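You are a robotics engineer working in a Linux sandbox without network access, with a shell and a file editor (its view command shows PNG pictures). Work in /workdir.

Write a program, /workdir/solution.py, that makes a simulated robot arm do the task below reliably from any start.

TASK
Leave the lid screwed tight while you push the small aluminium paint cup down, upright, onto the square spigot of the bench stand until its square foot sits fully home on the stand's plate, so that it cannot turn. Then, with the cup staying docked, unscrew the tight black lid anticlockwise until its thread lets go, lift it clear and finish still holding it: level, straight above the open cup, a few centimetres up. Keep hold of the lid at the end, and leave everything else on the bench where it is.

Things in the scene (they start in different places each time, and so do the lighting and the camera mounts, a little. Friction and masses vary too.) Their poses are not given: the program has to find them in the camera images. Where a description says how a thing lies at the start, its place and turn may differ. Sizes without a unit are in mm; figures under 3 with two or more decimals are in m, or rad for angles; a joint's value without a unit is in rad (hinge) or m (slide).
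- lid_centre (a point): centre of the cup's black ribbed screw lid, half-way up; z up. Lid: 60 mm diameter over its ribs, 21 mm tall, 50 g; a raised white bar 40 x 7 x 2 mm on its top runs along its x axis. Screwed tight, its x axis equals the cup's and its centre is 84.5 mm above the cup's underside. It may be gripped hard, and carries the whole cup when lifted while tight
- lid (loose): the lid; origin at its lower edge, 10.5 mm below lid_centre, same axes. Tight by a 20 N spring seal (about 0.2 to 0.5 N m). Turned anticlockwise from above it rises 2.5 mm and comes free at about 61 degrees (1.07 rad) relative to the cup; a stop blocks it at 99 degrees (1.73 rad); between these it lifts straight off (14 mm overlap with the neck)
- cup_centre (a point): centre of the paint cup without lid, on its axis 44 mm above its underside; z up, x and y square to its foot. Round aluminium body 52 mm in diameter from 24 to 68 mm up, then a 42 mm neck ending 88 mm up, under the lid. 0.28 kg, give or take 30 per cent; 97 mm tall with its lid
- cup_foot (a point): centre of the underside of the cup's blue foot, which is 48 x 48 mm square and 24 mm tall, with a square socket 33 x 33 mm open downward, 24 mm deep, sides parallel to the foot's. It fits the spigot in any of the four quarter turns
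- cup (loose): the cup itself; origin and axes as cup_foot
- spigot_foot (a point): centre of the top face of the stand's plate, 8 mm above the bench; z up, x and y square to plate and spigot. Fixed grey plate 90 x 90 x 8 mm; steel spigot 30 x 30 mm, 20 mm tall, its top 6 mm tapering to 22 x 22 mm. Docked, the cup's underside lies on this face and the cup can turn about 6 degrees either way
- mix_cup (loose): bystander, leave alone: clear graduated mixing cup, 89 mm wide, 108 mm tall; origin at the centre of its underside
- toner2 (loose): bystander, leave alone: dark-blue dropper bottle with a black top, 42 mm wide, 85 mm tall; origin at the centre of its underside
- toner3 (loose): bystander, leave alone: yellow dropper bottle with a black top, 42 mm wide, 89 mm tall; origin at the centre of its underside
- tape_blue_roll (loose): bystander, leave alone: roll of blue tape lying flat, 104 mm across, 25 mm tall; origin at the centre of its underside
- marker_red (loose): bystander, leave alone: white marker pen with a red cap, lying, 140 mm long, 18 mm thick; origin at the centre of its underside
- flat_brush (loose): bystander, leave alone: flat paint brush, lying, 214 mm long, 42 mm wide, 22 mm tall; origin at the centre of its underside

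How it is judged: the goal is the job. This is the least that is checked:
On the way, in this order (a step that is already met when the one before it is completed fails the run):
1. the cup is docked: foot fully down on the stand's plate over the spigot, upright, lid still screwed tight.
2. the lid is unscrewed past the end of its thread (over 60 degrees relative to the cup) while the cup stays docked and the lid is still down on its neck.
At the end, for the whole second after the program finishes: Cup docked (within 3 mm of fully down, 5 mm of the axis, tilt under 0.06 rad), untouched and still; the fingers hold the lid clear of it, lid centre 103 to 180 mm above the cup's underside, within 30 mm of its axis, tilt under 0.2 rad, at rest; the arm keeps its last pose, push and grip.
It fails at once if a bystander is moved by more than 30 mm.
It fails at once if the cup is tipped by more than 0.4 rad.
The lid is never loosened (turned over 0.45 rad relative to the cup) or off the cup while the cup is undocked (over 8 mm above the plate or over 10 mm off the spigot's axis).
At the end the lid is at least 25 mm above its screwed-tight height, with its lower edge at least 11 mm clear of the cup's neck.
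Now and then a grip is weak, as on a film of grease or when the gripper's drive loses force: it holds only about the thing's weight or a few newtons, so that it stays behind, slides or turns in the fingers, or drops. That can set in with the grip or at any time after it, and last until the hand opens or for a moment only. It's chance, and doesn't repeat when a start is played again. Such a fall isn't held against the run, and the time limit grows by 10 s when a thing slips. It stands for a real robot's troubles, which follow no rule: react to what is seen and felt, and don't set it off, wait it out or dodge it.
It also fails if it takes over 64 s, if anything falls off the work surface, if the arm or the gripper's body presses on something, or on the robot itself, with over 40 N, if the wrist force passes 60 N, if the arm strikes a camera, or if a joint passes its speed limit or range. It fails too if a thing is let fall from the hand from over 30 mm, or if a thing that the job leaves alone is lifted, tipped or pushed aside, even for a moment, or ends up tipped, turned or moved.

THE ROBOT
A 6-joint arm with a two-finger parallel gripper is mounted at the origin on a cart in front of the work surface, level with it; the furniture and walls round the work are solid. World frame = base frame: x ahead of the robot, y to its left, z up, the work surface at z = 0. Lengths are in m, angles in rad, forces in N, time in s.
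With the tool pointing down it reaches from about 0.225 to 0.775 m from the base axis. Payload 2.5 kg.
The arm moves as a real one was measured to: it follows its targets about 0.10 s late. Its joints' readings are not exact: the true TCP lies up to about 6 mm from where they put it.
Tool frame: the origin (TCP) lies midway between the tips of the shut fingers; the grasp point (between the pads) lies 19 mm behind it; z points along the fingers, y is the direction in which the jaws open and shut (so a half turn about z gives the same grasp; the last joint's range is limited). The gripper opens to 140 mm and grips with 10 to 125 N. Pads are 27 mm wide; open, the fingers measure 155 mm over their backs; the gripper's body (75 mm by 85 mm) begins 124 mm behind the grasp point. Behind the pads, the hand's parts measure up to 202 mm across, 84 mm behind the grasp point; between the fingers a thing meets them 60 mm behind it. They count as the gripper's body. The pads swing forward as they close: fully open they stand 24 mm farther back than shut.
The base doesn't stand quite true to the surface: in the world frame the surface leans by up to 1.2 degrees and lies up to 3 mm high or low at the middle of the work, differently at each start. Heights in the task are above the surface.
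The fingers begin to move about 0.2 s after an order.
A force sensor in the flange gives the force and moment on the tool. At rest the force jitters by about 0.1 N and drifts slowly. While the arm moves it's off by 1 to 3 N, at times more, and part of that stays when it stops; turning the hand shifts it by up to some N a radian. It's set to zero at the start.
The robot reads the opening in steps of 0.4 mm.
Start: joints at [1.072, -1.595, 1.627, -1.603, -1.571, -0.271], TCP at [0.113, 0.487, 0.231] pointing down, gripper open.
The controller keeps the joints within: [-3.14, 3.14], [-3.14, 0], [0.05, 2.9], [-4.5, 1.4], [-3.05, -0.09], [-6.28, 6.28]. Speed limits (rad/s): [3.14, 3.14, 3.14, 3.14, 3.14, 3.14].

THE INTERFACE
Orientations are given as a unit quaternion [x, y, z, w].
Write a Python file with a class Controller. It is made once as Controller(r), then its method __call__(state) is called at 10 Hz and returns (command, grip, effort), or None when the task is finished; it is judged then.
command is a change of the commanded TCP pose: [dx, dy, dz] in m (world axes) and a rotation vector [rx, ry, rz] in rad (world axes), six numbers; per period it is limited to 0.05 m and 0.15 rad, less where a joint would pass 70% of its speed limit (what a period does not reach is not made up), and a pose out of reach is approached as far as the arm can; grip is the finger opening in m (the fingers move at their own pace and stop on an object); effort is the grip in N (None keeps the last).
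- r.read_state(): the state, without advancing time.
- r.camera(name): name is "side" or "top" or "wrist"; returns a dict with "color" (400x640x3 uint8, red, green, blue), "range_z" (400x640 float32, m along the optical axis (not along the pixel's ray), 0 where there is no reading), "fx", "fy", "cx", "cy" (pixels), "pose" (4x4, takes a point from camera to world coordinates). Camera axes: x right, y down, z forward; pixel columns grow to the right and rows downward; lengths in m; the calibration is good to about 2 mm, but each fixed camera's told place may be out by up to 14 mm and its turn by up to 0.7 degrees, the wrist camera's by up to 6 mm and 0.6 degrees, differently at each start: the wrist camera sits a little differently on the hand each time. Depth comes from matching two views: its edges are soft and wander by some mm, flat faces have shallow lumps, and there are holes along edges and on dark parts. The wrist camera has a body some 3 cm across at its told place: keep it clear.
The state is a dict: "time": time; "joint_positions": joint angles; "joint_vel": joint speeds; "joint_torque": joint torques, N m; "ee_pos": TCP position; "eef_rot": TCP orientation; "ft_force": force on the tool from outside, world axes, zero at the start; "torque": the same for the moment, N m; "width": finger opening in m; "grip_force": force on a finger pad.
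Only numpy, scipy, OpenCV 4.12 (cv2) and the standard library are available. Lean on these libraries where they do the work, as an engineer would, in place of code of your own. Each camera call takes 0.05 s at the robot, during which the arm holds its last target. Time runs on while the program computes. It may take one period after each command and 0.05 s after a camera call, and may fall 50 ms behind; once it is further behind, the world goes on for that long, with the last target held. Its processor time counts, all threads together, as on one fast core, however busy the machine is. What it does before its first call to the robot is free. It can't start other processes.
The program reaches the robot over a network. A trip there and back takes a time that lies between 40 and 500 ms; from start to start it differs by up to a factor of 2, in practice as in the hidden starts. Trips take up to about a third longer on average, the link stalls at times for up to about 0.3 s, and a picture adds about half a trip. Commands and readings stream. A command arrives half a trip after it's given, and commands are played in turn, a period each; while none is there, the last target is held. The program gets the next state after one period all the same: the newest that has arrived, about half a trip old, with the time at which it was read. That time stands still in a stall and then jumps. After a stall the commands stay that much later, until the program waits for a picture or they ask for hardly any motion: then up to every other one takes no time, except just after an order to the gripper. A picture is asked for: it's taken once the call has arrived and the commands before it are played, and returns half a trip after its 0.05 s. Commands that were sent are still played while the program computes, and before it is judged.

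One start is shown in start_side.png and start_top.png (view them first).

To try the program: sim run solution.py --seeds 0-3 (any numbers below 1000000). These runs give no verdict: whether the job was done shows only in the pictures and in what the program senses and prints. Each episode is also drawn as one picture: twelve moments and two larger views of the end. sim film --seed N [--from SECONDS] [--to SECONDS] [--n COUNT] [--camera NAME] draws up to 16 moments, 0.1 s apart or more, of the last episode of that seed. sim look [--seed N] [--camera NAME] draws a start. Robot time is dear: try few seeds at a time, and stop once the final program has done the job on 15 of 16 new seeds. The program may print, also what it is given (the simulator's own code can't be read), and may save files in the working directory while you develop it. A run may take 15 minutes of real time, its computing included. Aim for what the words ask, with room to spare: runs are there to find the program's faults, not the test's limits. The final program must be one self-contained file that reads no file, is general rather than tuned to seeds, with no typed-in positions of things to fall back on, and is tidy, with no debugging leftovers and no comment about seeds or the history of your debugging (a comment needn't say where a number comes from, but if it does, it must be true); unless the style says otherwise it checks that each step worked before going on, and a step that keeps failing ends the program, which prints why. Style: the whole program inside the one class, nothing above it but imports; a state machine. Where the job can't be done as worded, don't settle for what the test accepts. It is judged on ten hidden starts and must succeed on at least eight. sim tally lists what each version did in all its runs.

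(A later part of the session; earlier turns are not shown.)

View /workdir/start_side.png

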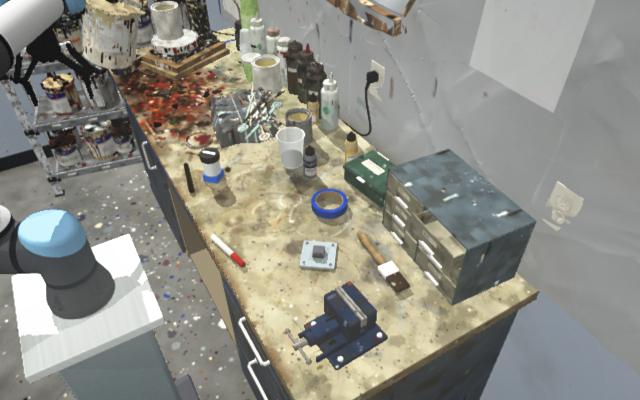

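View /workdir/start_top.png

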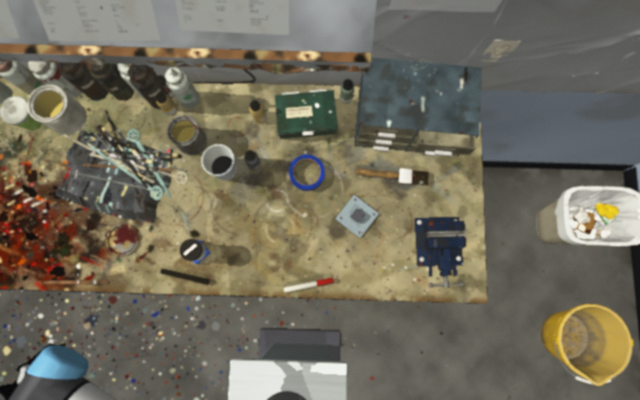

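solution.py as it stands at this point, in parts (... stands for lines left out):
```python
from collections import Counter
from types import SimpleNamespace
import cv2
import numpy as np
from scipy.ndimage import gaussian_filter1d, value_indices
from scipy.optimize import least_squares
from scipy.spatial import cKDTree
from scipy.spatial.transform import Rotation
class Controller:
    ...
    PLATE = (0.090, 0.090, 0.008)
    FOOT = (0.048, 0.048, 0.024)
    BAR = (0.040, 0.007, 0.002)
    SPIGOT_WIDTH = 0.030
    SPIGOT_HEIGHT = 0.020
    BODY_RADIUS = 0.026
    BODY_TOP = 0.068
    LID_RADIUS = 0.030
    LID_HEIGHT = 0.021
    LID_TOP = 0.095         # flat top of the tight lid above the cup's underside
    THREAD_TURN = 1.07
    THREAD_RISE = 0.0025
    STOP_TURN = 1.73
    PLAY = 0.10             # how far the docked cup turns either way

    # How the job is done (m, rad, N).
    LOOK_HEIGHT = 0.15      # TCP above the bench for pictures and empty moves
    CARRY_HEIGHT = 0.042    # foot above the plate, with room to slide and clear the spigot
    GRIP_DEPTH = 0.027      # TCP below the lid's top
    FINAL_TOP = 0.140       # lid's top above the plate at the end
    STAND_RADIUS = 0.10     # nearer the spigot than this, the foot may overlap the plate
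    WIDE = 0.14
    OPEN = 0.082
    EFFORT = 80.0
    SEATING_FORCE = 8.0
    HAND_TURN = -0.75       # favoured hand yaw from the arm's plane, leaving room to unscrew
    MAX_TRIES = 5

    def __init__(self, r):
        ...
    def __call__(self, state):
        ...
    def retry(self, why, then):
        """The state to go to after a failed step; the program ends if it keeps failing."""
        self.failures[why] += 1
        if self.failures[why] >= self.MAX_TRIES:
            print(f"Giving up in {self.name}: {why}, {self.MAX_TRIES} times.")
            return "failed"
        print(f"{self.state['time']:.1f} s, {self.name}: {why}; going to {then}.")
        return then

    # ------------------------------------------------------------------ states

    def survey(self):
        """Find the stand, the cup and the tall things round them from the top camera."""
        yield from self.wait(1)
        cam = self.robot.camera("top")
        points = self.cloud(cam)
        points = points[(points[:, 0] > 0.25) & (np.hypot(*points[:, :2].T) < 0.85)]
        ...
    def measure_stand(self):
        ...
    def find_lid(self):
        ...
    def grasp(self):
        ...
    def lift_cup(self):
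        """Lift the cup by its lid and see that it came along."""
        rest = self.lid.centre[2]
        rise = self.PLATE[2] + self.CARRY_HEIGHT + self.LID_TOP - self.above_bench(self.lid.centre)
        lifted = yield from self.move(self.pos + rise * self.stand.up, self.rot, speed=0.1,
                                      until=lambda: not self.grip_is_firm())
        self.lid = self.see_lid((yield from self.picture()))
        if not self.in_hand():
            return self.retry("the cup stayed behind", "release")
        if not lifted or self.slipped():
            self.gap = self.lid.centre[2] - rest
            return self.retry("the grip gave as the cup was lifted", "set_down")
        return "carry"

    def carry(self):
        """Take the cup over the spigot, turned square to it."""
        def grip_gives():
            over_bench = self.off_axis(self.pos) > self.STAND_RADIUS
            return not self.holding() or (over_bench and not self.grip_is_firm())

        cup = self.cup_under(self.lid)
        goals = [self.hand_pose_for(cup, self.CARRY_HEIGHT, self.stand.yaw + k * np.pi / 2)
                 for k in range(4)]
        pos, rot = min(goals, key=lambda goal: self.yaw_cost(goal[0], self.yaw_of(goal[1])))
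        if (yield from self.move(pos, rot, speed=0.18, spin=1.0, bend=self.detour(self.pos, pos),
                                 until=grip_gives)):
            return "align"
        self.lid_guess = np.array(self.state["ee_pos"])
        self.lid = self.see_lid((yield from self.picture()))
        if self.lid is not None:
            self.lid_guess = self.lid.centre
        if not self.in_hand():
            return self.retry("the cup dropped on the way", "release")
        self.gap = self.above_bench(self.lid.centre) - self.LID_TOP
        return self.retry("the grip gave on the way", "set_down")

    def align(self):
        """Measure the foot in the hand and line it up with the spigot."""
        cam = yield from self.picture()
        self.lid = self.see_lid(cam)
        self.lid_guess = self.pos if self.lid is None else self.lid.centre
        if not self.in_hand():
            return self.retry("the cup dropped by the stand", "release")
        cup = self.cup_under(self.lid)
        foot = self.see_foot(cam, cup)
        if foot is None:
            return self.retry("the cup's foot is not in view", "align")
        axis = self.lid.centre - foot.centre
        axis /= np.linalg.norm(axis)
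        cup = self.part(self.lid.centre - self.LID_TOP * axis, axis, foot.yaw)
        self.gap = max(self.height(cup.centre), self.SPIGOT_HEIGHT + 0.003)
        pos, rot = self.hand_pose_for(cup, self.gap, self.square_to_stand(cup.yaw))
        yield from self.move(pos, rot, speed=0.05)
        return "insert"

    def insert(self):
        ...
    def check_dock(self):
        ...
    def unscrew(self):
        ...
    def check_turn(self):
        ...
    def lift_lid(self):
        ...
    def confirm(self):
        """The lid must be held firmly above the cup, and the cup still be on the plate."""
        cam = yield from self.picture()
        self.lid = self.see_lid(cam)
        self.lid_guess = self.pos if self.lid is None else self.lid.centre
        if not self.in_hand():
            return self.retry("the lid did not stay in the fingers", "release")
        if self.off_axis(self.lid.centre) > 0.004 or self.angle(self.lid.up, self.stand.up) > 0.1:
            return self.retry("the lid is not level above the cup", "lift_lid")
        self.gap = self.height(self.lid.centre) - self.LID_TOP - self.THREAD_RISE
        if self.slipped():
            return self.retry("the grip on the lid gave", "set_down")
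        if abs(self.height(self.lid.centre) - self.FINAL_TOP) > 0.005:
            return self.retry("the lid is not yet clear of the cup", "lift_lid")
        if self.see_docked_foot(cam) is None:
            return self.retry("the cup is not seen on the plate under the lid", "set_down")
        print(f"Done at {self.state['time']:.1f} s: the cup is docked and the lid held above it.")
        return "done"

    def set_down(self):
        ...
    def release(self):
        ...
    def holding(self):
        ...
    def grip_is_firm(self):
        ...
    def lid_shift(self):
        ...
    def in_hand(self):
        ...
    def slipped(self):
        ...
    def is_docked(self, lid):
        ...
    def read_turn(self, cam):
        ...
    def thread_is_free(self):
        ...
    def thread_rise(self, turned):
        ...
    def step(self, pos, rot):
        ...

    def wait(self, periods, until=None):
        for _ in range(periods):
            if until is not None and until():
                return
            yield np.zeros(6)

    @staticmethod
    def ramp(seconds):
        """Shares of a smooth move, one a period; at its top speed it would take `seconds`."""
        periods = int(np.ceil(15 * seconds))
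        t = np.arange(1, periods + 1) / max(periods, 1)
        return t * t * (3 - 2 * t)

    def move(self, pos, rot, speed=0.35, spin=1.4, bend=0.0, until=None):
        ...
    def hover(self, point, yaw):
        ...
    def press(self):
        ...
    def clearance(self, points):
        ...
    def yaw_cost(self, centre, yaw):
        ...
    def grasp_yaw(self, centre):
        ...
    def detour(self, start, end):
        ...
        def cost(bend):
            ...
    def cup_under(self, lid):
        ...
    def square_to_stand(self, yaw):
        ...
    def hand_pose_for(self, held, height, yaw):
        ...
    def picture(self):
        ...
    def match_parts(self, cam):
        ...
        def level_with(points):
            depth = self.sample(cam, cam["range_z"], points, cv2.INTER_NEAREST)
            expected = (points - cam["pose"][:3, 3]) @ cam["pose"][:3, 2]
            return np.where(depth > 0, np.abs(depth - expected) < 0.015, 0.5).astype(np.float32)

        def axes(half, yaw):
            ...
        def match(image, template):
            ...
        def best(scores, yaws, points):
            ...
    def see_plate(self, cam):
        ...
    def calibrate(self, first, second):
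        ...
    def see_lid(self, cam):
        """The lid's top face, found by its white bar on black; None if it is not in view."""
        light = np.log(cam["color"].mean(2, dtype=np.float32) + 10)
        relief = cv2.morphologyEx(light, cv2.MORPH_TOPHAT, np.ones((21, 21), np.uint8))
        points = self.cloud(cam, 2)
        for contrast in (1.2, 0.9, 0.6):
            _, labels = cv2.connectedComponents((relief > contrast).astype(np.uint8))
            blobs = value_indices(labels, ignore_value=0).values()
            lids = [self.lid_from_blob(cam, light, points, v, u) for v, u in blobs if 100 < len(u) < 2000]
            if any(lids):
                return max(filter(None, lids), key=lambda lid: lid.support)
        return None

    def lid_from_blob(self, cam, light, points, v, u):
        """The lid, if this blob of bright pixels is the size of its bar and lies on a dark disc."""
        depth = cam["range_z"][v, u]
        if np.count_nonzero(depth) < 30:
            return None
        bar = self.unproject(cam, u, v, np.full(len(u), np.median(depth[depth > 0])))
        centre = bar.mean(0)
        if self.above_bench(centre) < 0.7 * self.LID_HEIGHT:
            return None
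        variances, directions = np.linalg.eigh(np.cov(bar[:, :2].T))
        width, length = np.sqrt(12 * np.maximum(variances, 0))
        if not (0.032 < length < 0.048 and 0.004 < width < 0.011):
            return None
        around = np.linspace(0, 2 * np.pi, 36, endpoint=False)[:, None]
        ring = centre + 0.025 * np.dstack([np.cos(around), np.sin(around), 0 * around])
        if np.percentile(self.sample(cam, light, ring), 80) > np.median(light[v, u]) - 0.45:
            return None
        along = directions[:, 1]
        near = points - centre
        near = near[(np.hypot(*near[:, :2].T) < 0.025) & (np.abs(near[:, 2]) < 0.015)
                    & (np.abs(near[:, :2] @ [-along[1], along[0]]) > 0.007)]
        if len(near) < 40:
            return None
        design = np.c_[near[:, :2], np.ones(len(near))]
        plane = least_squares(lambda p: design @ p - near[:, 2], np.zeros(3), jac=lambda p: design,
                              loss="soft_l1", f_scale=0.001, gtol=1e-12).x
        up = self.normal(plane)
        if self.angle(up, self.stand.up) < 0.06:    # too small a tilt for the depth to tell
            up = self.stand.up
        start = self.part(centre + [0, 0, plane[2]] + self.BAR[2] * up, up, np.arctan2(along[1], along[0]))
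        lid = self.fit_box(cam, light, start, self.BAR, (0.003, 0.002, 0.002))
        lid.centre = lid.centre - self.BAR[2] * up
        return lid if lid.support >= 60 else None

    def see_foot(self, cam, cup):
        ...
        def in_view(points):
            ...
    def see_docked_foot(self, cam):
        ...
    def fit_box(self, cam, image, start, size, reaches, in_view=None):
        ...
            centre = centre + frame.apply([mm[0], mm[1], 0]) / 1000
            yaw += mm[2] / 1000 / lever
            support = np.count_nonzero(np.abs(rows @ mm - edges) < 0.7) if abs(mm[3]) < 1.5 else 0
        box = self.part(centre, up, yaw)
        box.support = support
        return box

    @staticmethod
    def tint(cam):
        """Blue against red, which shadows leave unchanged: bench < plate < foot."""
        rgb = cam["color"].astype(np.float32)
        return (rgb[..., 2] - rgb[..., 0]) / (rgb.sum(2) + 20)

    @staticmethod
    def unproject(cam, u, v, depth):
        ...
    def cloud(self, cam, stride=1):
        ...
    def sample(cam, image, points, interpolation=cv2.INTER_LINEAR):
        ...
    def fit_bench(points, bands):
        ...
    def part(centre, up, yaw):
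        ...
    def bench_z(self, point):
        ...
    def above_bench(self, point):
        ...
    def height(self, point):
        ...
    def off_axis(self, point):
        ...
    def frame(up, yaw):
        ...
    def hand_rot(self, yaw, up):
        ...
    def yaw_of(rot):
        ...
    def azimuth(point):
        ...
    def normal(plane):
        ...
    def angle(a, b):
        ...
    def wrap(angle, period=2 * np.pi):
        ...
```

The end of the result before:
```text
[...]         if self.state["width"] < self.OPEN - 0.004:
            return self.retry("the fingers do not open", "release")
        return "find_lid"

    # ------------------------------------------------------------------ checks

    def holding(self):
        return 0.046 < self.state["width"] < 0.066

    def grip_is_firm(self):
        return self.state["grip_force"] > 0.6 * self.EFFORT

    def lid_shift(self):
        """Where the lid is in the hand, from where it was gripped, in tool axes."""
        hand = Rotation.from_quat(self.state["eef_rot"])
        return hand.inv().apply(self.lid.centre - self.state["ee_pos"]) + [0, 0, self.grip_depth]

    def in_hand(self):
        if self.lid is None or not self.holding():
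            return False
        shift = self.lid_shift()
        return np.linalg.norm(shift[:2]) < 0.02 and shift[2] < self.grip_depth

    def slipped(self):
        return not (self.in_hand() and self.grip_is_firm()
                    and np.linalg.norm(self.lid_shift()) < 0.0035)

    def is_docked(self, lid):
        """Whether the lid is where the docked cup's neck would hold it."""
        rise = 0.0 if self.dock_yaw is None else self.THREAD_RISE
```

```bash
cd /workdir; python3 - <<'E'
s=open('solution.py').read()
def rep(a,b):
    global s
    assert s.count(a)==1,a
    s=s.replace(a,b)
for w in ("the cup stayed behind","the cup dropped on the way","the cup dropped by the stand","the lid did not stay in the fingers"):
    rep(f'self.retry("{w}", "release")',f'self.lost("{w}")')
rep('''        return then

''','''        return then

    def lost(self, why):
        """The state to go to when the lid is not seen in the raised hand."""
        if self.lid is None and self.holding() and self.grip_is_firm():
            self.gap = self.above_bench(self.pos) + self.grip_depth - self.LID_TOP
            return self.retry("the lid is felt but not seen", "set_down")
        return self.retry(why, "release")

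''')
open('solution.py','w').write(s)
E
sim run solution.py --seeds 100-103; sim run solution.py --seeds 104-107
```

```text
seed 100: ran (29.87 s, 0.2 s of it while the program computed)
  peaks (forces smoothed over 0.04 s; joint_speed as a share of its limit): {'wrist_N': 12.18, 'joint_speed': 0.41}
  printed:
    Done at 28.5 s: the cup is docked and the lid held above it.
seed 101: ran (24.7 s, 0.07 s of it while the program computed)
  peaks (forces smoothed over 0.04 s; joint_speed as a share of its limit): {'wrist_N': 12.55, 'joint_speed': 0.41}
  printed:
    Done at 23.4 s: the cup is docked and the lid held above it.
seed 102: ran (27.45 s, 0.1 s of it while the program computed)
  peaks (forces smoothed over 0.04 s; joint_speed as a share of its limit): {'wrist_N': 12.52, 'joint_speed': 0.42}
  printed:
    Done at 26.1 s: the cup is docked and the lid held above it.
seed 103: stopped at 8.70 s: the force at the wrist passed 60 N (8.7 s, 0.33 s of it while the program computed)
  peaks (forces smoothed over 0.04 s; joint_speed as a share of its limit): {'wrist_N': 70.82, 'joint_speed': 0.43}
  printed:
    8.0 s, find_lid: the lid is not where it was expected; going to find_lid.
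seed 100 drawn, picture: /workdir/pics/film_29_100.png
seed 101 drawn, picture: /workdir/pics/film_29_101.png
seed 102 drawn, picture: /workdir/pics/film_29_102.png
seed 103 drawn, picture: /workdir/pics/film_29_103.png
4 run
seed 104: ran (28.59 s, 0.07 s of it while the program computed)
  peaks (forces smoothed over 0.04 s; joint_speed as a share of its limit): {'wrist_N': 13.19, 'joint_speed': 0.42}
  printed:
    Done at 27.2 s: the cup is docked and the lid held above it.
seed 105: ran (30.81 s, 0.1 s of it while the program computed)
  peaks (forces smoothed over 0.04 s; joint_speed as a share of its limit): {'wrist_N': 14.78, 'joint_speed': 0.42}
  printed:
    Done at 29.4 s: the cup is docked and the lid held above it.
seed 106: ran (25.11 s, 0.11 s of it while the program computed)
  peaks (forces smoothed over 0.04 s; joint_speed as a share of its limit): {'wrist_N': 11.91, 'joint_speed': 0.42}
  printed:
    Done at 23.8 s: the cup is docked and the lid held above it.
seed 107: ran (27.12 s, 0.13 s of it while the program computed)
  peaks (forces smoothed over 0.04 s; joint_speed as a share of its limit): {'wrist_N': 12.52, 'joint_speed': 0.42}
  printed:
    Done at 25.8 s: the cup is docked and the lid held above it.
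seed 104 drawn, picture: /workdir/pics/film_33_104.png
seed 105 drawn, picture: /workdir/pics/film_33_105.png
seed 106 drawn, picture: /workdir/pics/film_33_106.png
seed 107 drawn, picture: /workdir/pics/film_33_107.png
4 run
```

View /workdir/pics/film_29_103.png

```bash
cd /workdir; cat solution.py devtail.py > dev.py; cat >> dev.py <<'E'
B3=Controller
class Controller(B3):
    def match_parts(s,cam):
        a,b=super().match_parts(cam); print(a,b); pickle.dump({'top':cam},open('data/p0_103.pkl','wb')); return a,b
    def retry(s,why,then):
        print(why,s.lid_guess,s.lid); return 'failed'
E
sim run dev.py --seeds 103-103
```

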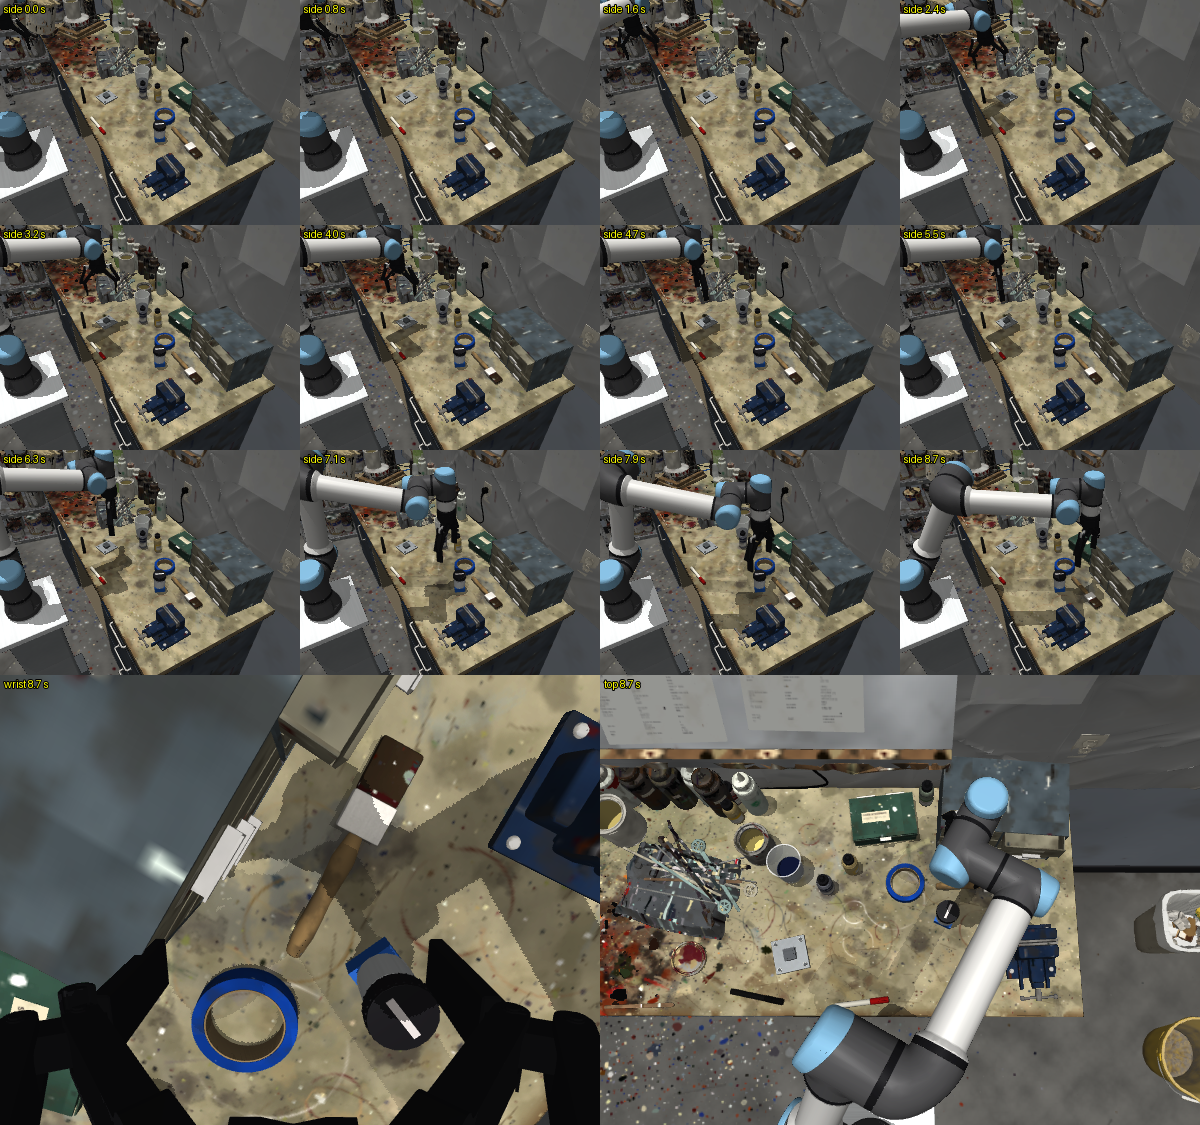

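```text
seed 103: ran (9.07 s, 0.08 s of it while the program computed)
  peaks (forces smoothed over 0.04 s; joint_speed as a share of its limit): {'wrist_N': 0.98, 'joint_speed': 0.41}
  printed:
    namespace(centre=array([0.48, 0.24, 0.01]), up=array([0., 0., 1.]), yaw=np.float64(0.17453292519943295), score=np.float32(0.9255061)) namespace(centre=array([ 0.58, -0.17,  0.09]), up=array([0., 0., 1.]), yaw=np.float64(2.6179938779914944), score=np.float32(0.83221036))
        7.7 find_lid: h 81.3 off 535.9 tilt 0.59 yaw 1.50 sup 67 shift [ 126.58 -129.75   87.7 ] w 139.9 gf 0 [-4.77 -0.59 -0.01]
    the lid is not where it was expected [ 0.75 -0.24  0.08] namespace(centre=array([ 0.75, -0.24,  0.08]), up=array([-0.54,  0.13,  0.83]), yaw=np.float64(1.4961000907956732), support=np.int64(67))
    data/r_476_220.pkl
seed 103 drawn, picture: /workdir/pics/film_34_103.png
1 run
```

```bash
cd /workdir; cat > off3.py <<'E'
import glob,pickle,time,numpy as np,cv2
from solution import Controller
from scipy.ndimage import value_indices
np.set_printoptions(suppress=True,precision=2)
T=[]
for fn in sorted(glob.glob('data/r_*')):
    log,pics=pickle.load(open(fn,'rb')); c=Controller(None); c.stand=c.part(np.zeros(3),np.array([0,0,1.]),0); c.bench=np.array([0,0,-.05])
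    for t,cam,s in pics:
        light=np.log(cam["color"].mean(2, dtype=np.float32) + 10); P=c.cloud(cam,2)
        relief = cv2.morphologyEx(light, cv2.MORPH_TOPHAT, np.ones((21, 21), np.uint8))
        for k in (1.2,.9,.6):
            _, labels = cv2.connectedComponents((relief > k).astype(np.uint8))
            for v,u in value_indices(labels, ignore_value=0).values():
                if 100<len(u)<2000:
                    l=c.lid_from_blob(cam,light,P,v,u)
                    if l is None: continue
                    def above(r):
                        a=np.linspace(0,6.28,48,endpoint=False)
                        p=(l.centre+c.frame(l.up,0).apply(r*np.c_[np.cos(a),np.sin(a),0*a]))[None]
                        d=c.sample(cam,cam['range_z'],p,cv2.INTER_NEAREST); e=(p-cam['pose'][:3,3])@cam['pose'][:3,2]
                        return (d-e)[d>0]
                    flat=np.mean(abs(above(.023))<.003); drop=np.mean(above(.04)>.01)
                    dist=np.hypot(*(l.centre-s['ee_pos'])[:2])
                    T.append((l.support,flat,drop))
                    if l.support<90 or flat<.9 or drop<.5: print(fn,t,k,l.centre,'dist %.3f sup %d flat %.2f drop %.2f'%(dist,l.support,flat,drop))
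T=np.array(T); print(len(T),np.percentile(T,[5,10,50],axis=0))
E
python3 off3.py
```

```text
data/r_444_-227.pkl measure_stand 1.2 [ 0.49 -0.42  0.1 ] dist 0.190 sup 60 flat 0.94 drop 0.25
data/r_444_-227.pkl measure_stand 0.9 [ 0.49 -0.37  0.1 ] dist 0.147 sup 60 flat 0.64 drop 0.65
data/r_444_-227.pkl measure_stand 0.6 [ 0.49 -0.37  0.1 ] dist 0.147 sup 60 flat 0.64 drop 0.65
data/r_444_-227.pkl align 0.6 [ 0.5  -0.37  0.1 ] dist 0.155 sup 74 flat 0.52 drop 0.53
data/r_444_-227.pkl align 0.6 [ 0.5  -0.37  0.1 ] dist 0.153 sup 60 flat 0.62 drop 0.57
data/r_460_-59.pkl find_lid 0.6 [ 0.34  0.02 -0.01] dist 0.142 sup 68 flat 0.64 drop 0.28
data/r_476_220.pkl find_lid 0.9 [ 0.75 -0.24  0.08] dist 0.181 sup 67 flat 0.06 drop 0.53
data/r_476_220.pkl find_lid 0.6 [ 0.75 -0.24  0.14] dist 0.181 sup 66 flat 0.10 drop 0.56
data/r_504_207.pkl find_lid 0.9 [ 0.51 -0.38  0.1 ] dist 0.149 sup 70 flat 0.78 drop 0.51
data/r_504_207.pkl find_lid 0.9 [ 0.76 -0.24  0.08] dist 0.249 sup 72 flat 0.17 drop 0.46
data/r_504_207.pkl find_lid 0.6 [ 0.51 -0.38  0.1 ] dist 0.149 sup 70 flat 0.78 drop 0.51
data/r_504_207.pkl find_lid 0.6 [ 0.5  -0.38  0.1 ] dist 0.150 sup 70 flat 0.77 drop 0.57
data/r_521_198.pkl measure_stand 1.2 [ 0.52 -0.06  0.09] dist 0.253 sup 69 flat 1.00 drop 0.78
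data/r_521_198.pkl measure_stand 0.9 [ 0.52 -0.06  0.09] dist 0.253 sup 69 flat 1.00 drop 0.78
data/r_521_198.pkl measure_stand 0.6 [ 0.52 -0.06  0.09] dist 0.253 sup 69 flat 1.00 drop 0.78
data/r_521_198.pkl align 0.9 [0.63 0.39 0.05] dist 0.221 sup 60 flat 0.27 drop 0.24
data/r_522_-238.pkl check_dock 0.6 [ 0.51 -0.38  0.1 ] dist 0.142 sup 68 flat 0.76 drop 0.51
data/r_522_-238.pkl check_dock 0.6 [ 0.5  -0.38  0.1 ] dist 0.143 sup 62 flat 0.75 drop 0.55
data/r_522_-238.pkl find_lid 0.9 [ 0.75 -0.24  0.08] dist 0.231 sup 62 flat 0.11 drop 0.50
data/r_522_-238.pkl check_dock 0.6 [ 0.51 -0.38  0.1 ] dist 0.142 sup 70 flat 0.76 drop 0.54
data/r_522_-238.pkl confirm 0.9 [ 0.51 -0.38  0.1 ] dist 0.141 sup 68 flat 0.85 drop 0.52
data/r_522_-238.pkl confirm 0.9 [ 0.5  -0.38  0.1 ] dist 0.141 sup 60 flat 0.75 drop 0.58
data/r_522_-238.pkl confirm 0.6 [ 0.51 -0.38  0.1 ] dist 0.141 sup 68 flat 0.85 drop 0.52
data/r_522_-238.pkl find_lid 0.9 [ 0.75 -0.24  0.08] dist 0.230 sup 63 flat 0.08 drop 0.51
data/r_522_-238.pkl check_dock 0.6 [ 0.51 -0.38  0.1 ] dist 0.142 sup 71 flat 0.74 drop 0.53
data/r_522_-238.pkl check_dock 0.6 [ 0.5  -0.38  0.1 ] dist 0.143 sup 61 flat 0.78 drop 0.55
data/r_522_-238.pkl confirm 0.9 [ 0.51 -0.38  0.1 ] dist 0.142 sup 69 flat 0.81 drop 0.55
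data/r_536_-116.pkl measure_stand 1.2 [ 0.75 -0.24  0.08] dist 0.241 sup 66 flat 0.06 drop 0.50
data/r_554_10.pkl find_lid 0.9 [ 0.75 -0.24  0.08] dist 0.219 sup 69 flat 0.19 drop 0.52
data/r_554_10.pkl find_lid 0.6 [ 0.75 -0.24  0.08] dist 0.219 sup 67 flat 0.12 drop 0.52
data/r_554_10.pkl find_lid 0.9 [ 0.75 -0.24  0.08] dist 0.217 sup 68 flat 0.12 drop 0.50
data/r_554_10.pkl find_lid 0.6 [ 0.75 -0.24  0.08] dist 0.217 sup 68 flat 0.10 drop 0.50
data/r_554_10.pkl find_lid 0.9 [ 0.75 -0.24  0.08] dist 0.217 sup 67 flat 0.10 drop 0.54
data/r_554_10.pkl find_lid 0.6 [ 0.75 -0.24  0.08] dist 0.217 sup 66 flat 0.10 drop 0.54
data/r_598_69.pkl find_lid 0.9 [ 0.75 -0.24  0.15] dist 0.171 sup 66 flat 0.06 drop 0.49
data/r_598_69.pkl find_lid 0.9 [ 0.75 -0.24  0.08] dist 0.170 sup 67 flat 0.04 drop 0.52
data/r_598_69.pkl lift_cup 0.9 [ 0.51 -0.38  0.11] dist 0.192 sup 63 flat 0.88 drop 0.47
data/r_598_69.pkl lift_cup 0.9 [ 0.75 -0.24  0.08] dist 0.165 sup 69 flat 0.04 drop 0.52
data/r_598_69.pkl lift_cup 0.6 [ 0.75 -0.24  0.15] dist 0.166 sup 64 flat 0.09 drop 0.51
data/r_598_69.pkl find_lid 0.9 [0.64 0.39 0.05] dist 0.324 sup 61 flat 0.42 drop 0.07
336 [[66.75  0.38  0.52]
 [70.    0.85  0.58]
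 [96.    1.    0.79]]
```

```bash
cd /workdir; python3 - <<'E'
s=open('solution.py').read()
def rep(a,b):
    global s
    assert s.count(a)==1,a
    s=s.replace(a,b)
rep('''        if self.above_bench(centre) < 0.7 * self.LID_HEIGHT:
''','''        if (self.above_bench(centre) < 0.7 * self.LID_HEIGHT
                or np.linalg.norm((centre - self.pos)[:2]) > self.SEARCH_RADIUS):
''')
rep('''    WIDE = 0.14
''','''    SEARCH_RADIUS = 0.13    # how far from under the hand the lid is sought
    WIDE = 0.14
''')
rep('''        around = np.linspace(0, 2 * np.pi, 36, endpoint=False)[:, None]
        ring = centre + 0.025 * np.dstack([np.cos(around), np.sin(around), 0 * around])
        if np.percentile(self.sample(cam, light, ring), 80) > np.median(light[v, u]) - 0.45:
            return None
''','')
rep('''        return lid if lid.support >= 60 else None
''','''        if lid.support < 80:
            return None
        around = np.linspace(0, 2 * np.pi, 48, endpoint=False)
        ring = 0.024 * np.c_[np.cos(around), np.sin(around), 0 * around]
        ring = (lid.centre + self.frame(up, 0.0).apply(ring))[None]
        dark = self.sample(cam, light, ring) < np.median(light[v, u]) - 0.45
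        misses = self.depth_error(cam, ring)
        flat = np.count_nonzero(misses < 0.004) > 0.8 * np.count_nonzero(np.isfinite(misses))
        return lid if flat and dark.mean() > 0.8 else None
''')
rep("is the size of its bar and lies on a dark disc.","is shaped like its bar and lies on a flat, dark disc.")
rep('''            depth = self.sample(cam, cam["range_z"], points, cv2.INTER_NEAREST)
            expected = (points - cam["pose"][:3, 3]) @ cam["pose"][:3, 2]
            return np.where(depth > 0, np.abs(depth - expected) < 0.015, 0.5).astype(np.float32)
''','''            misses = self.depth_error(cam, points)
            return np.where(np.isfinite(misses), misses < 0.015, 0.5).astype(np.float32)
''')
rep('''    @staticmethod
    def fit_bench''','''    def depth_error(self, cam, points):
        """How far the seen surface is from each of a grid of points; infinite without a reading."""
        depth = self.sample(cam, cam["range_z"], points, cv2.INTER_NEAREST)
        expected = (points - cam["pose"][:3, 3]) @ cam["pose"][:3, 2]
        return np.where(depth > 0, np.abs(depth - expected), np.inf)

    @staticmethod
    def fit_bench''')
rep('''"""The lid's top face, found by its white bar on black; None if it is not in view."""''','''"""The lid's top face, found by its white bar on black; None if it is not under the hand."""''')
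rep("pixels is shaped like its bar and lies on","pixels is shaped like its bar and lies on")
open('solution.py','w').write(s)
E
cat > off4.py <<'E'
import glob,pickle,numpy as np
from solution import Controller
np.set_printoptions(suppress=True,precision=2)
for R in (0.13,1.0):
  n=0
  for fn in sorted(glob.glob('data/r_*')):
    log,pics=pickle.load(open(fn,'rb')); c=Controller(None); c.SEARCH_RADIUS=R; c.stand=c.part(np.zeros(3),np.array([0,0,1.]),0); c.bench=np.array([0,0,-.05])
    for t,cam,s in pics[2:]:
        c.pos=s['ee_pos']; l=c.see_lid(cam); n+=1
        if l is None: print(R,fn,t,'None',s['width'])
        elif np.hypot(*(l.centre-c.pos)[:2])>.02 or l.support<90: print(R,fn,t,l.centre,c.pos,l.support)
  print(n)
E
python3 off4.py; sed -n '/^for f in/,/^for fn/p' off.py | head -4 > /tmp/a; (head -3 off.py; cat /tmp/a) | PYTHONPATH=. python3 -; awk 'length>112{print FNR}' solution.py
```

```text
0.13 data/r_460_-59.pkl carry None 0.0
0.13 data/r_460_-59.pkl find_lid None 0.13986
0.13 data/r_460_-59.pkl find_lid None 0.13986
0.13 data/r_460_-59.pkl find_lid None 0.13986
0.13 data/r_460_-59.pkl find_lid None 0.13986
0.13 data/r_460_-59.pkl find_lid None 0.13986
0.13 data/r_460_-59.pkl find_lid None 0.13986
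0.13 data/r_487_-37.pkl lift_cup None 0.0
0.13 data/r_502_254.pkl carry [0.55 0.18 0.1 ] [0.5  0.25 0.12] 96
0.13 data/r_522_-238.pkl check_dock None 0.0
0.13 data/r_536_-116.pkl carry None 0.0
112
1.0 data/r_460_-59.pkl carry None 0.0
1.0 data/r_460_-59.pkl find_lid None 0.13986
1.0 data/r_460_-59.pkl find_lid None 0.13986
1.0 data/r_460_-59.pkl find_lid None 0.13986
1.0 data/r_460_-59.pkl find_lid None 0.13986
1.0 data/r_460_-59.pkl find_lid None 0.13986
1.0 data/r_460_-59.pkl find_lid None 0.13986
1.0 data/r_487_-37.pkl lift_cup None 0.0
1.0 data/r_502_254.pkl carry [0.55 0.18 0.1 ] [0.5  0.25 0.12] 96
1.0 data/r_522_-238.pkl check_dock None 0.0
1.0 data/r_536_-116.pkl carry None 0.0
112
Traceback (most recent call last):
  File "<stdin>", line 2, in <module>
  File "/workdir/solution.py", line 4, in <module>
    import cv2
ModuleNotFoundError: No module named 'cv2'
```

```bash
cd /workdir; (head -3 off.py; cat /tmp/a) > off5.py; python3 off5.py; sim run solution.py --seeds 103-103 && sim run solution.py --seeds 200-203 | grep -v drawn
```

```text
[499.  -41.   14.3] 0.93 [577.   175.   103.72] 0.85
[481.   241.     5.24] 0.93 [ 583.   -170.     88.58] 0.83
[559.    -2.     5.14] 0.93 [ 544.   -200.     92.32] 0.88
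[535.  184.    3.9] 0.94 [ 400.   -224.     84.45] 0.83
[529.   199.    11.64] 0.92 [523.   -59.    93.98] 0.85
[ 457.  -230.    12.9] 0.92 [538.    76.   106.01] 0.85
[ 538.   -128.     10.34] 0.94 [607.  112.   96.4] 0.87
[616.    73.     8.65] 0.92 [ 607.   -206.     97.89] 0.83
[487.   -86.    12.27] 0.93 [586.   208.    97.02] 0.84
[439.   -65.    -1.37] 0.94 [526.   112.    83.84] 0.86
[499.   223.    10.16] 0.93 [ 502.   -215.     93.51] 0.82
seed 103: ran (29.21 s, 0.17 s of it while the program computed)
  peaks (forces smoothed over 0.04 s; joint_speed as a share of its limit): {'wrist_N': 17.54, 'joint_speed': 0.42}
  printed:
    Done at 27.8 s: the cup is docked and the lid held above it.
seed 103 drawn, picture: /workdir/pics/film_35_103.png
1 run
seed 200: ran (27.88 s, 0.05 s of it while the program computed)
  peaks (forces smoothed over 0.04 s; joint_speed as a share of its limit): {'wrist_N': 16.01, 'joint_speed': 0.42}
  printed:
    Done at 26.5 s: the cup is docked and the lid held above it.
seed 201: ran (29.17 s, 0.1 s of it while the program computed)
  peaks (forces smoothed over 0.04 s; joint_speed as a share of its limit): {'wrist_N': 11.55, 'joint_speed': 0.42}
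  printed:
    Done at 27.8 s: the cup is docked and the lid held above it.
seed 202: ran (25.88 s, 0.07 s of it while the program computed)
  peaks (forces smoothed over 0.04 s; joint_speed as a share of its limit): {'wrist_N': 13.22, 'joint_speed': 0.42}
  printed:
    Done at 24.5 s: the cup is docked and the lid held above it.
seed 203: ran (29.35 s)
  peaks (forces smoothed over 0.04 s; joint_speed as a share of its limit): {'wrist_N': 13.46, 'joint_speed': 0.42}
  printed:
    Done at 28.0 s: the cup is docked and the lid held above it.
4 run
```

```bash
cd /workdir; sim run solution.py --seeds 204-209 | grep -v drawn
```

```text
seed 204: ran (26.27 s, 0.23 s of it while the program computed)
  peaks (forces smoothed over 0.04 s; joint_speed as a share of its limit): {'wrist_N': 13.01, 'joint_speed': 0.42}
  printed:
    Done at 24.9 s: the cup is docked and the lid held above it.
seed 205: ran (26.97 s, 0.27 s of it while the program computed)
  peaks (forces smoothed over 0.04 s; joint_speed as a share of its limit): {'wrist_N': 10.5, 'joint_speed': 0.42}
  printed:
    Done at 25.6 s: the cup is docked and the lid held above it.
seed 206: ran (29.09 s, 0.35 s of it while the program computed)
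  peaks (forces smoothed over 0.04 s; joint_speed as a share of its limit): {'wrist_N': 13.02, 'joint_speed': 0.42}
  printed:
    Done at 27.8 s: the cup is docked and the lid held above it.
seed 207: ran (29.7 s, 0.09 s of it while the program computed)
  peaks (forces smoothed over 0.04 s; joint_speed as a share of its limit): {'wrist_N': 10.01, 'joint_speed': 0.42}
  printed:
    Done at 28.3 s: the cup is docked and the lid held above it.
seed 208: ran (26.11 s, 0.23 s of it while the program computed)
  peaks (forces smoothed over 0.04 s; joint_speed as a share of its limit): {'wrist_N': 11.51, 'joint_speed': 0.58}
  printed:
    Done at 24.7 s: the cup is docked and the lid held above it.
seed 209: ran (29.51 s, 0.21 s of it while the program computed)
  peaks (forces smoothed over 0.04 s; joint_speed as a share of its limit): {'wrist_N': 14.45, 'joint_speed': 0.42}
  printed:
    Done at 28.1 s: the cup is docked and the lid held above it.
6 run
```

```bash
cd /workdir; sim run solution.py --seeds 210-215 | grep -v drawn; sim tally; python3 - <<'E'
import cv2,glob,numpy as np
ims=[cv2.imread(glob.glob(f'pics/film_*_{s}.png')[0]) for s in range(200,216)]
t=[cv2.resize(np.hstack([i[450:675,900:1200][40:190,90:240].repeat(3,0).repeat(3,1),i[675:1125,75:525]]),None,fx=.52,fy=.52,interpolation=cv2.INTER_AREA) for i in ims]
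cv2.imwrite('m.png',np.vstack([np.hstack(t[i:i+4]) for i in range(0,16,4)]))
E
cp pics/film_*_208.png f208.png
```

View /workdir/m.png

View /workdir/f208.png

```text
seed 210: ran (30.84 s, 0.22 s of it while the program computed)
  peaks (forces smoothed over 0.04 s; joint_speed as a share of its limit): {'wrist_N': 13.47, 'joint_speed': 0.42}
  printed:
    9.6 s, lift_cup: the grip gave as the cup was lifted; going to set_down.
    Done at 29.5 s: the cup is docked and the lid held above it.
seed 211: ran (27.55 s, 0.14 s of it while the program computed)
  peaks (forces smoothed over 0.04 s; joint_speed as a share of its limit): {'wrist_N': 15.1, 'joint_speed': 0.42}
  printed:
    Done at 26.2 s: the cup is docked and the lid held above it.
seed 212: ran (25.67 s, 0.31 s of it while the program computed)
  peaks (forces smoothed over 0.04 s; joint_speed as a share of its limit): {'wrist_N': 15.35, 'joint_speed': 0.42}
  printed:
    Done at 24.3 s: the cup is docked and the lid held above it.
seed 213: ran (26.97 s, 0.35 s of it while the program computed)
  peaks (forces smoothed over 0.04 s; joint_speed as a share of its limit): {'wrist_N': 12.48, 'joint_speed': 0.42}
  printed:
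    Done at 25.6 s: the cup is docked and the lid held above it.
seed 214: ran (27.37 s)
  peaks (forces smoothed over 0.04 s; joint_speed as a share of its limit): {'wrist_N': 16.46, 'joint_speed': 0.42}
  printed:
    Done at 26.0 s: the cup is docked and the lid held above it.
seed 215: ran (28.78 s, 0.15 s of it while the program computed)
  peaks (forces smoothed over 0.04 s; joint_speed as a share of its limit): {'wrist_N': 11.81, 'joint_speed': 0.42}
  printed:
    Done at 27.4 s: the cup is docked and the lid held above it.
6 run
version 1, probe0.py: 1 runs, on seeds 0; peak wrist force 0 N, highest fall 0 mm, largest shift of a thing to be left alone 0 mm
version 2, probe0.py: 9 runs, on seeds 1-9; peak wrist force 0 N, highest fall 0 mm, largest shift of a thing to be left alone 1 mm
version 3, probe1.py: 2 runs, on seeds 0-1; peak wrist force 8 N, highest fall 0 mm, largest shift of a thing to be left alone 0 mm
version 4, dev.py: 2 runs, on seeds 0-1; peak wrist force 14 N, highest fall 0 mm, largest shift of a thing to be left alone 0 mm
version 5, dev.py: 6 runs, on seeds 2-7; peak wrist force 16 N, highest fall 0 mm, largest shift of a thing to be left alone 0 mm
version 6, tA.py: 1 runs, on seeds 8; peak wrist force 13 N, highest fall 27 mm, largest shift of a thing to be left alone 0 mm
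version 7, tB.py: 1 runs, on seeds 9; peak wrist force 16 N, highest fall 24 mm, largest shift of a thing to be left alone 0 mm
version 8, tC.py: 1 runs, on seeds 10; peak wrist force 13 N, highest fall 27 mm, largest shift of a thing to be left alone 0 mm
version 9, tD.py: 2 runs, on seeds 11-12; peak wrist force 9 N, highest fall 19 mm, largest shift of a thing to be left alone 0 mm
version 10, solution.py: 8 runs, on seeds 100-107; peak wrist force 71 N, highest fall 0 mm, largest shift of a thing to be left alone 0 mm
version 11, dev.py: 1 runs, on seeds 103; peak wrist force 1 N, highest fall 0 mm, largest shift of a thing to be left alone 0 mm
version 12, solution.py as it stands: 17 runs, on seeds 103,200-215; peak wrist force 18 N, highest fall 0 mm, largest shift of a thing to be left alone 0 mm
```

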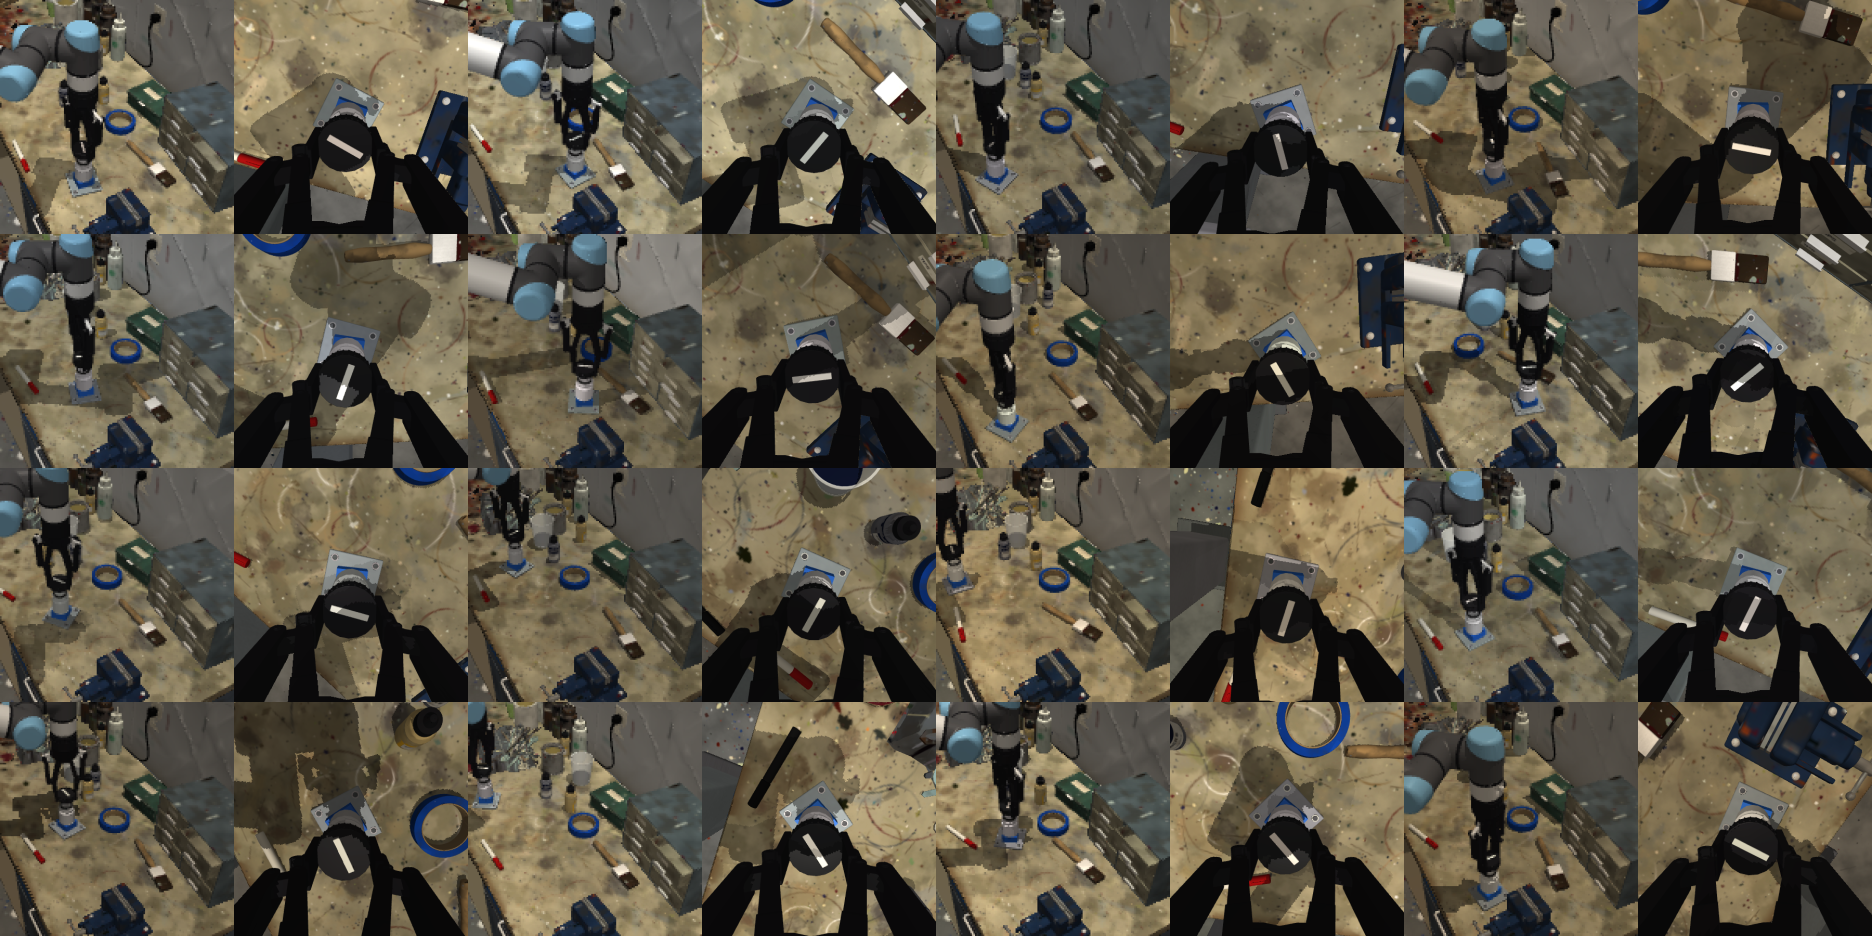

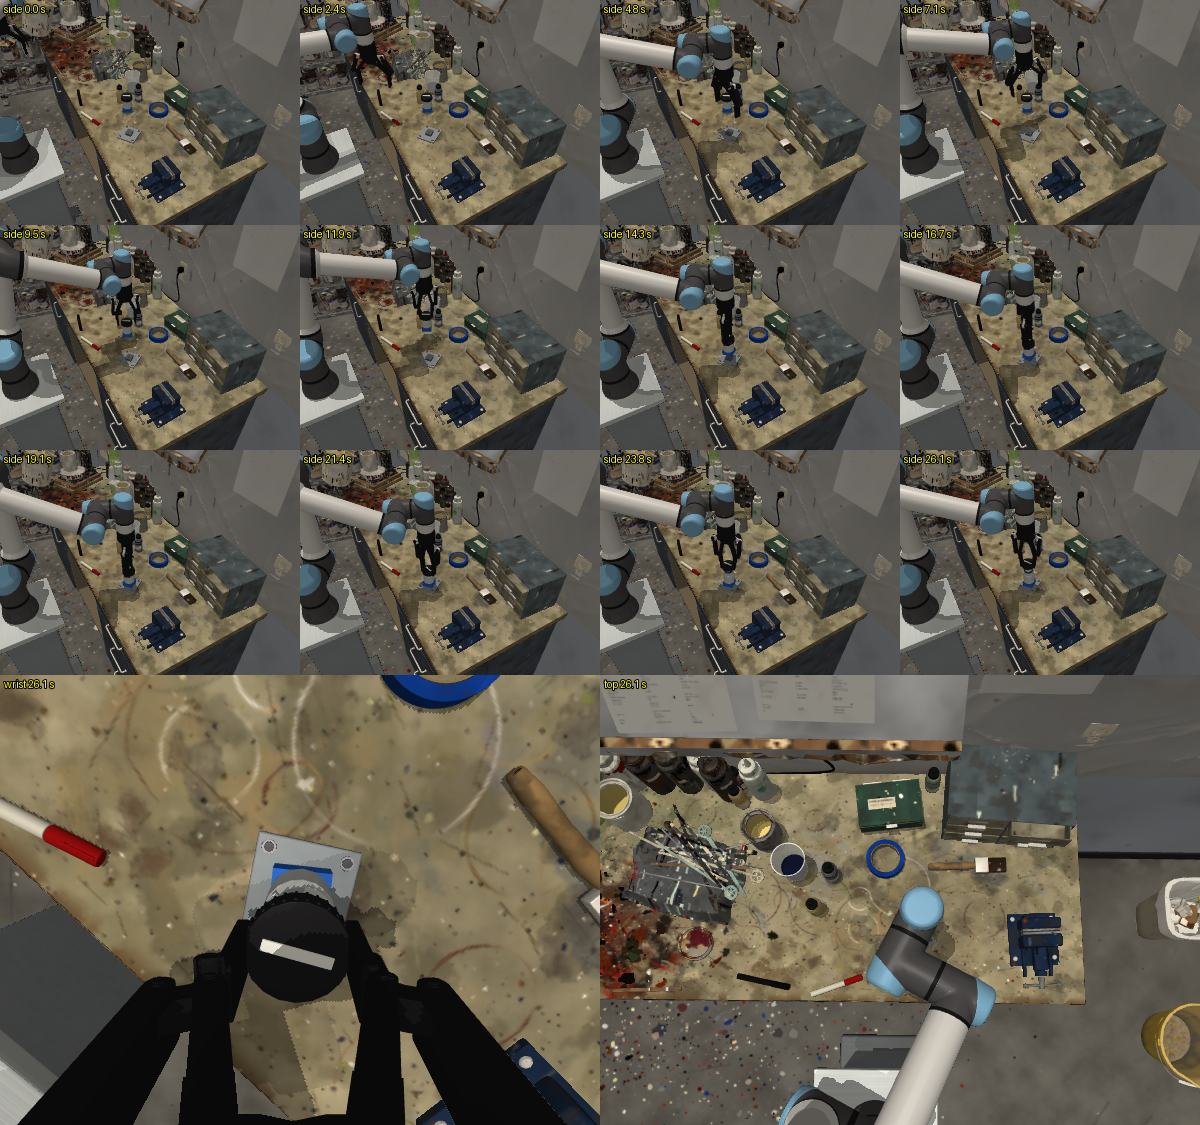

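```bash
cd /workdir; rm -rf data __pycache__ probe0.py probe1.py coarse.py fine.py util.py show.py off*.py dbg.py trace.py clr.py dev.py devtail.py inj.py t[A-D].py m.png f208.png; ls; grep -nE '^[a-zA-Z]' solution.py; grep -niE 'seed|debug|open\(|pickle' solution.py; sim tally | tail -1
```

```text
pics
solution.py
start_side.png
start_top.png
1:from collections import Counter
2:from types import SimpleNamespace
4:import cv2
5:import numpy as np
6:from scipy.ndimage import gaussian_filter1d, value_indices
7:from scipy.optimize import least_squares
8:from scipy.spatial import cKDTree
9:from scipy.spatial.transform import Rotation
12:class Controller:
version 12, solution.py as it stands: 17 runs, on seeds 103,200-215; peak wrist force 18 N, highest fall 0 mm, largest shift of a thing to be left alone 0 mm
```

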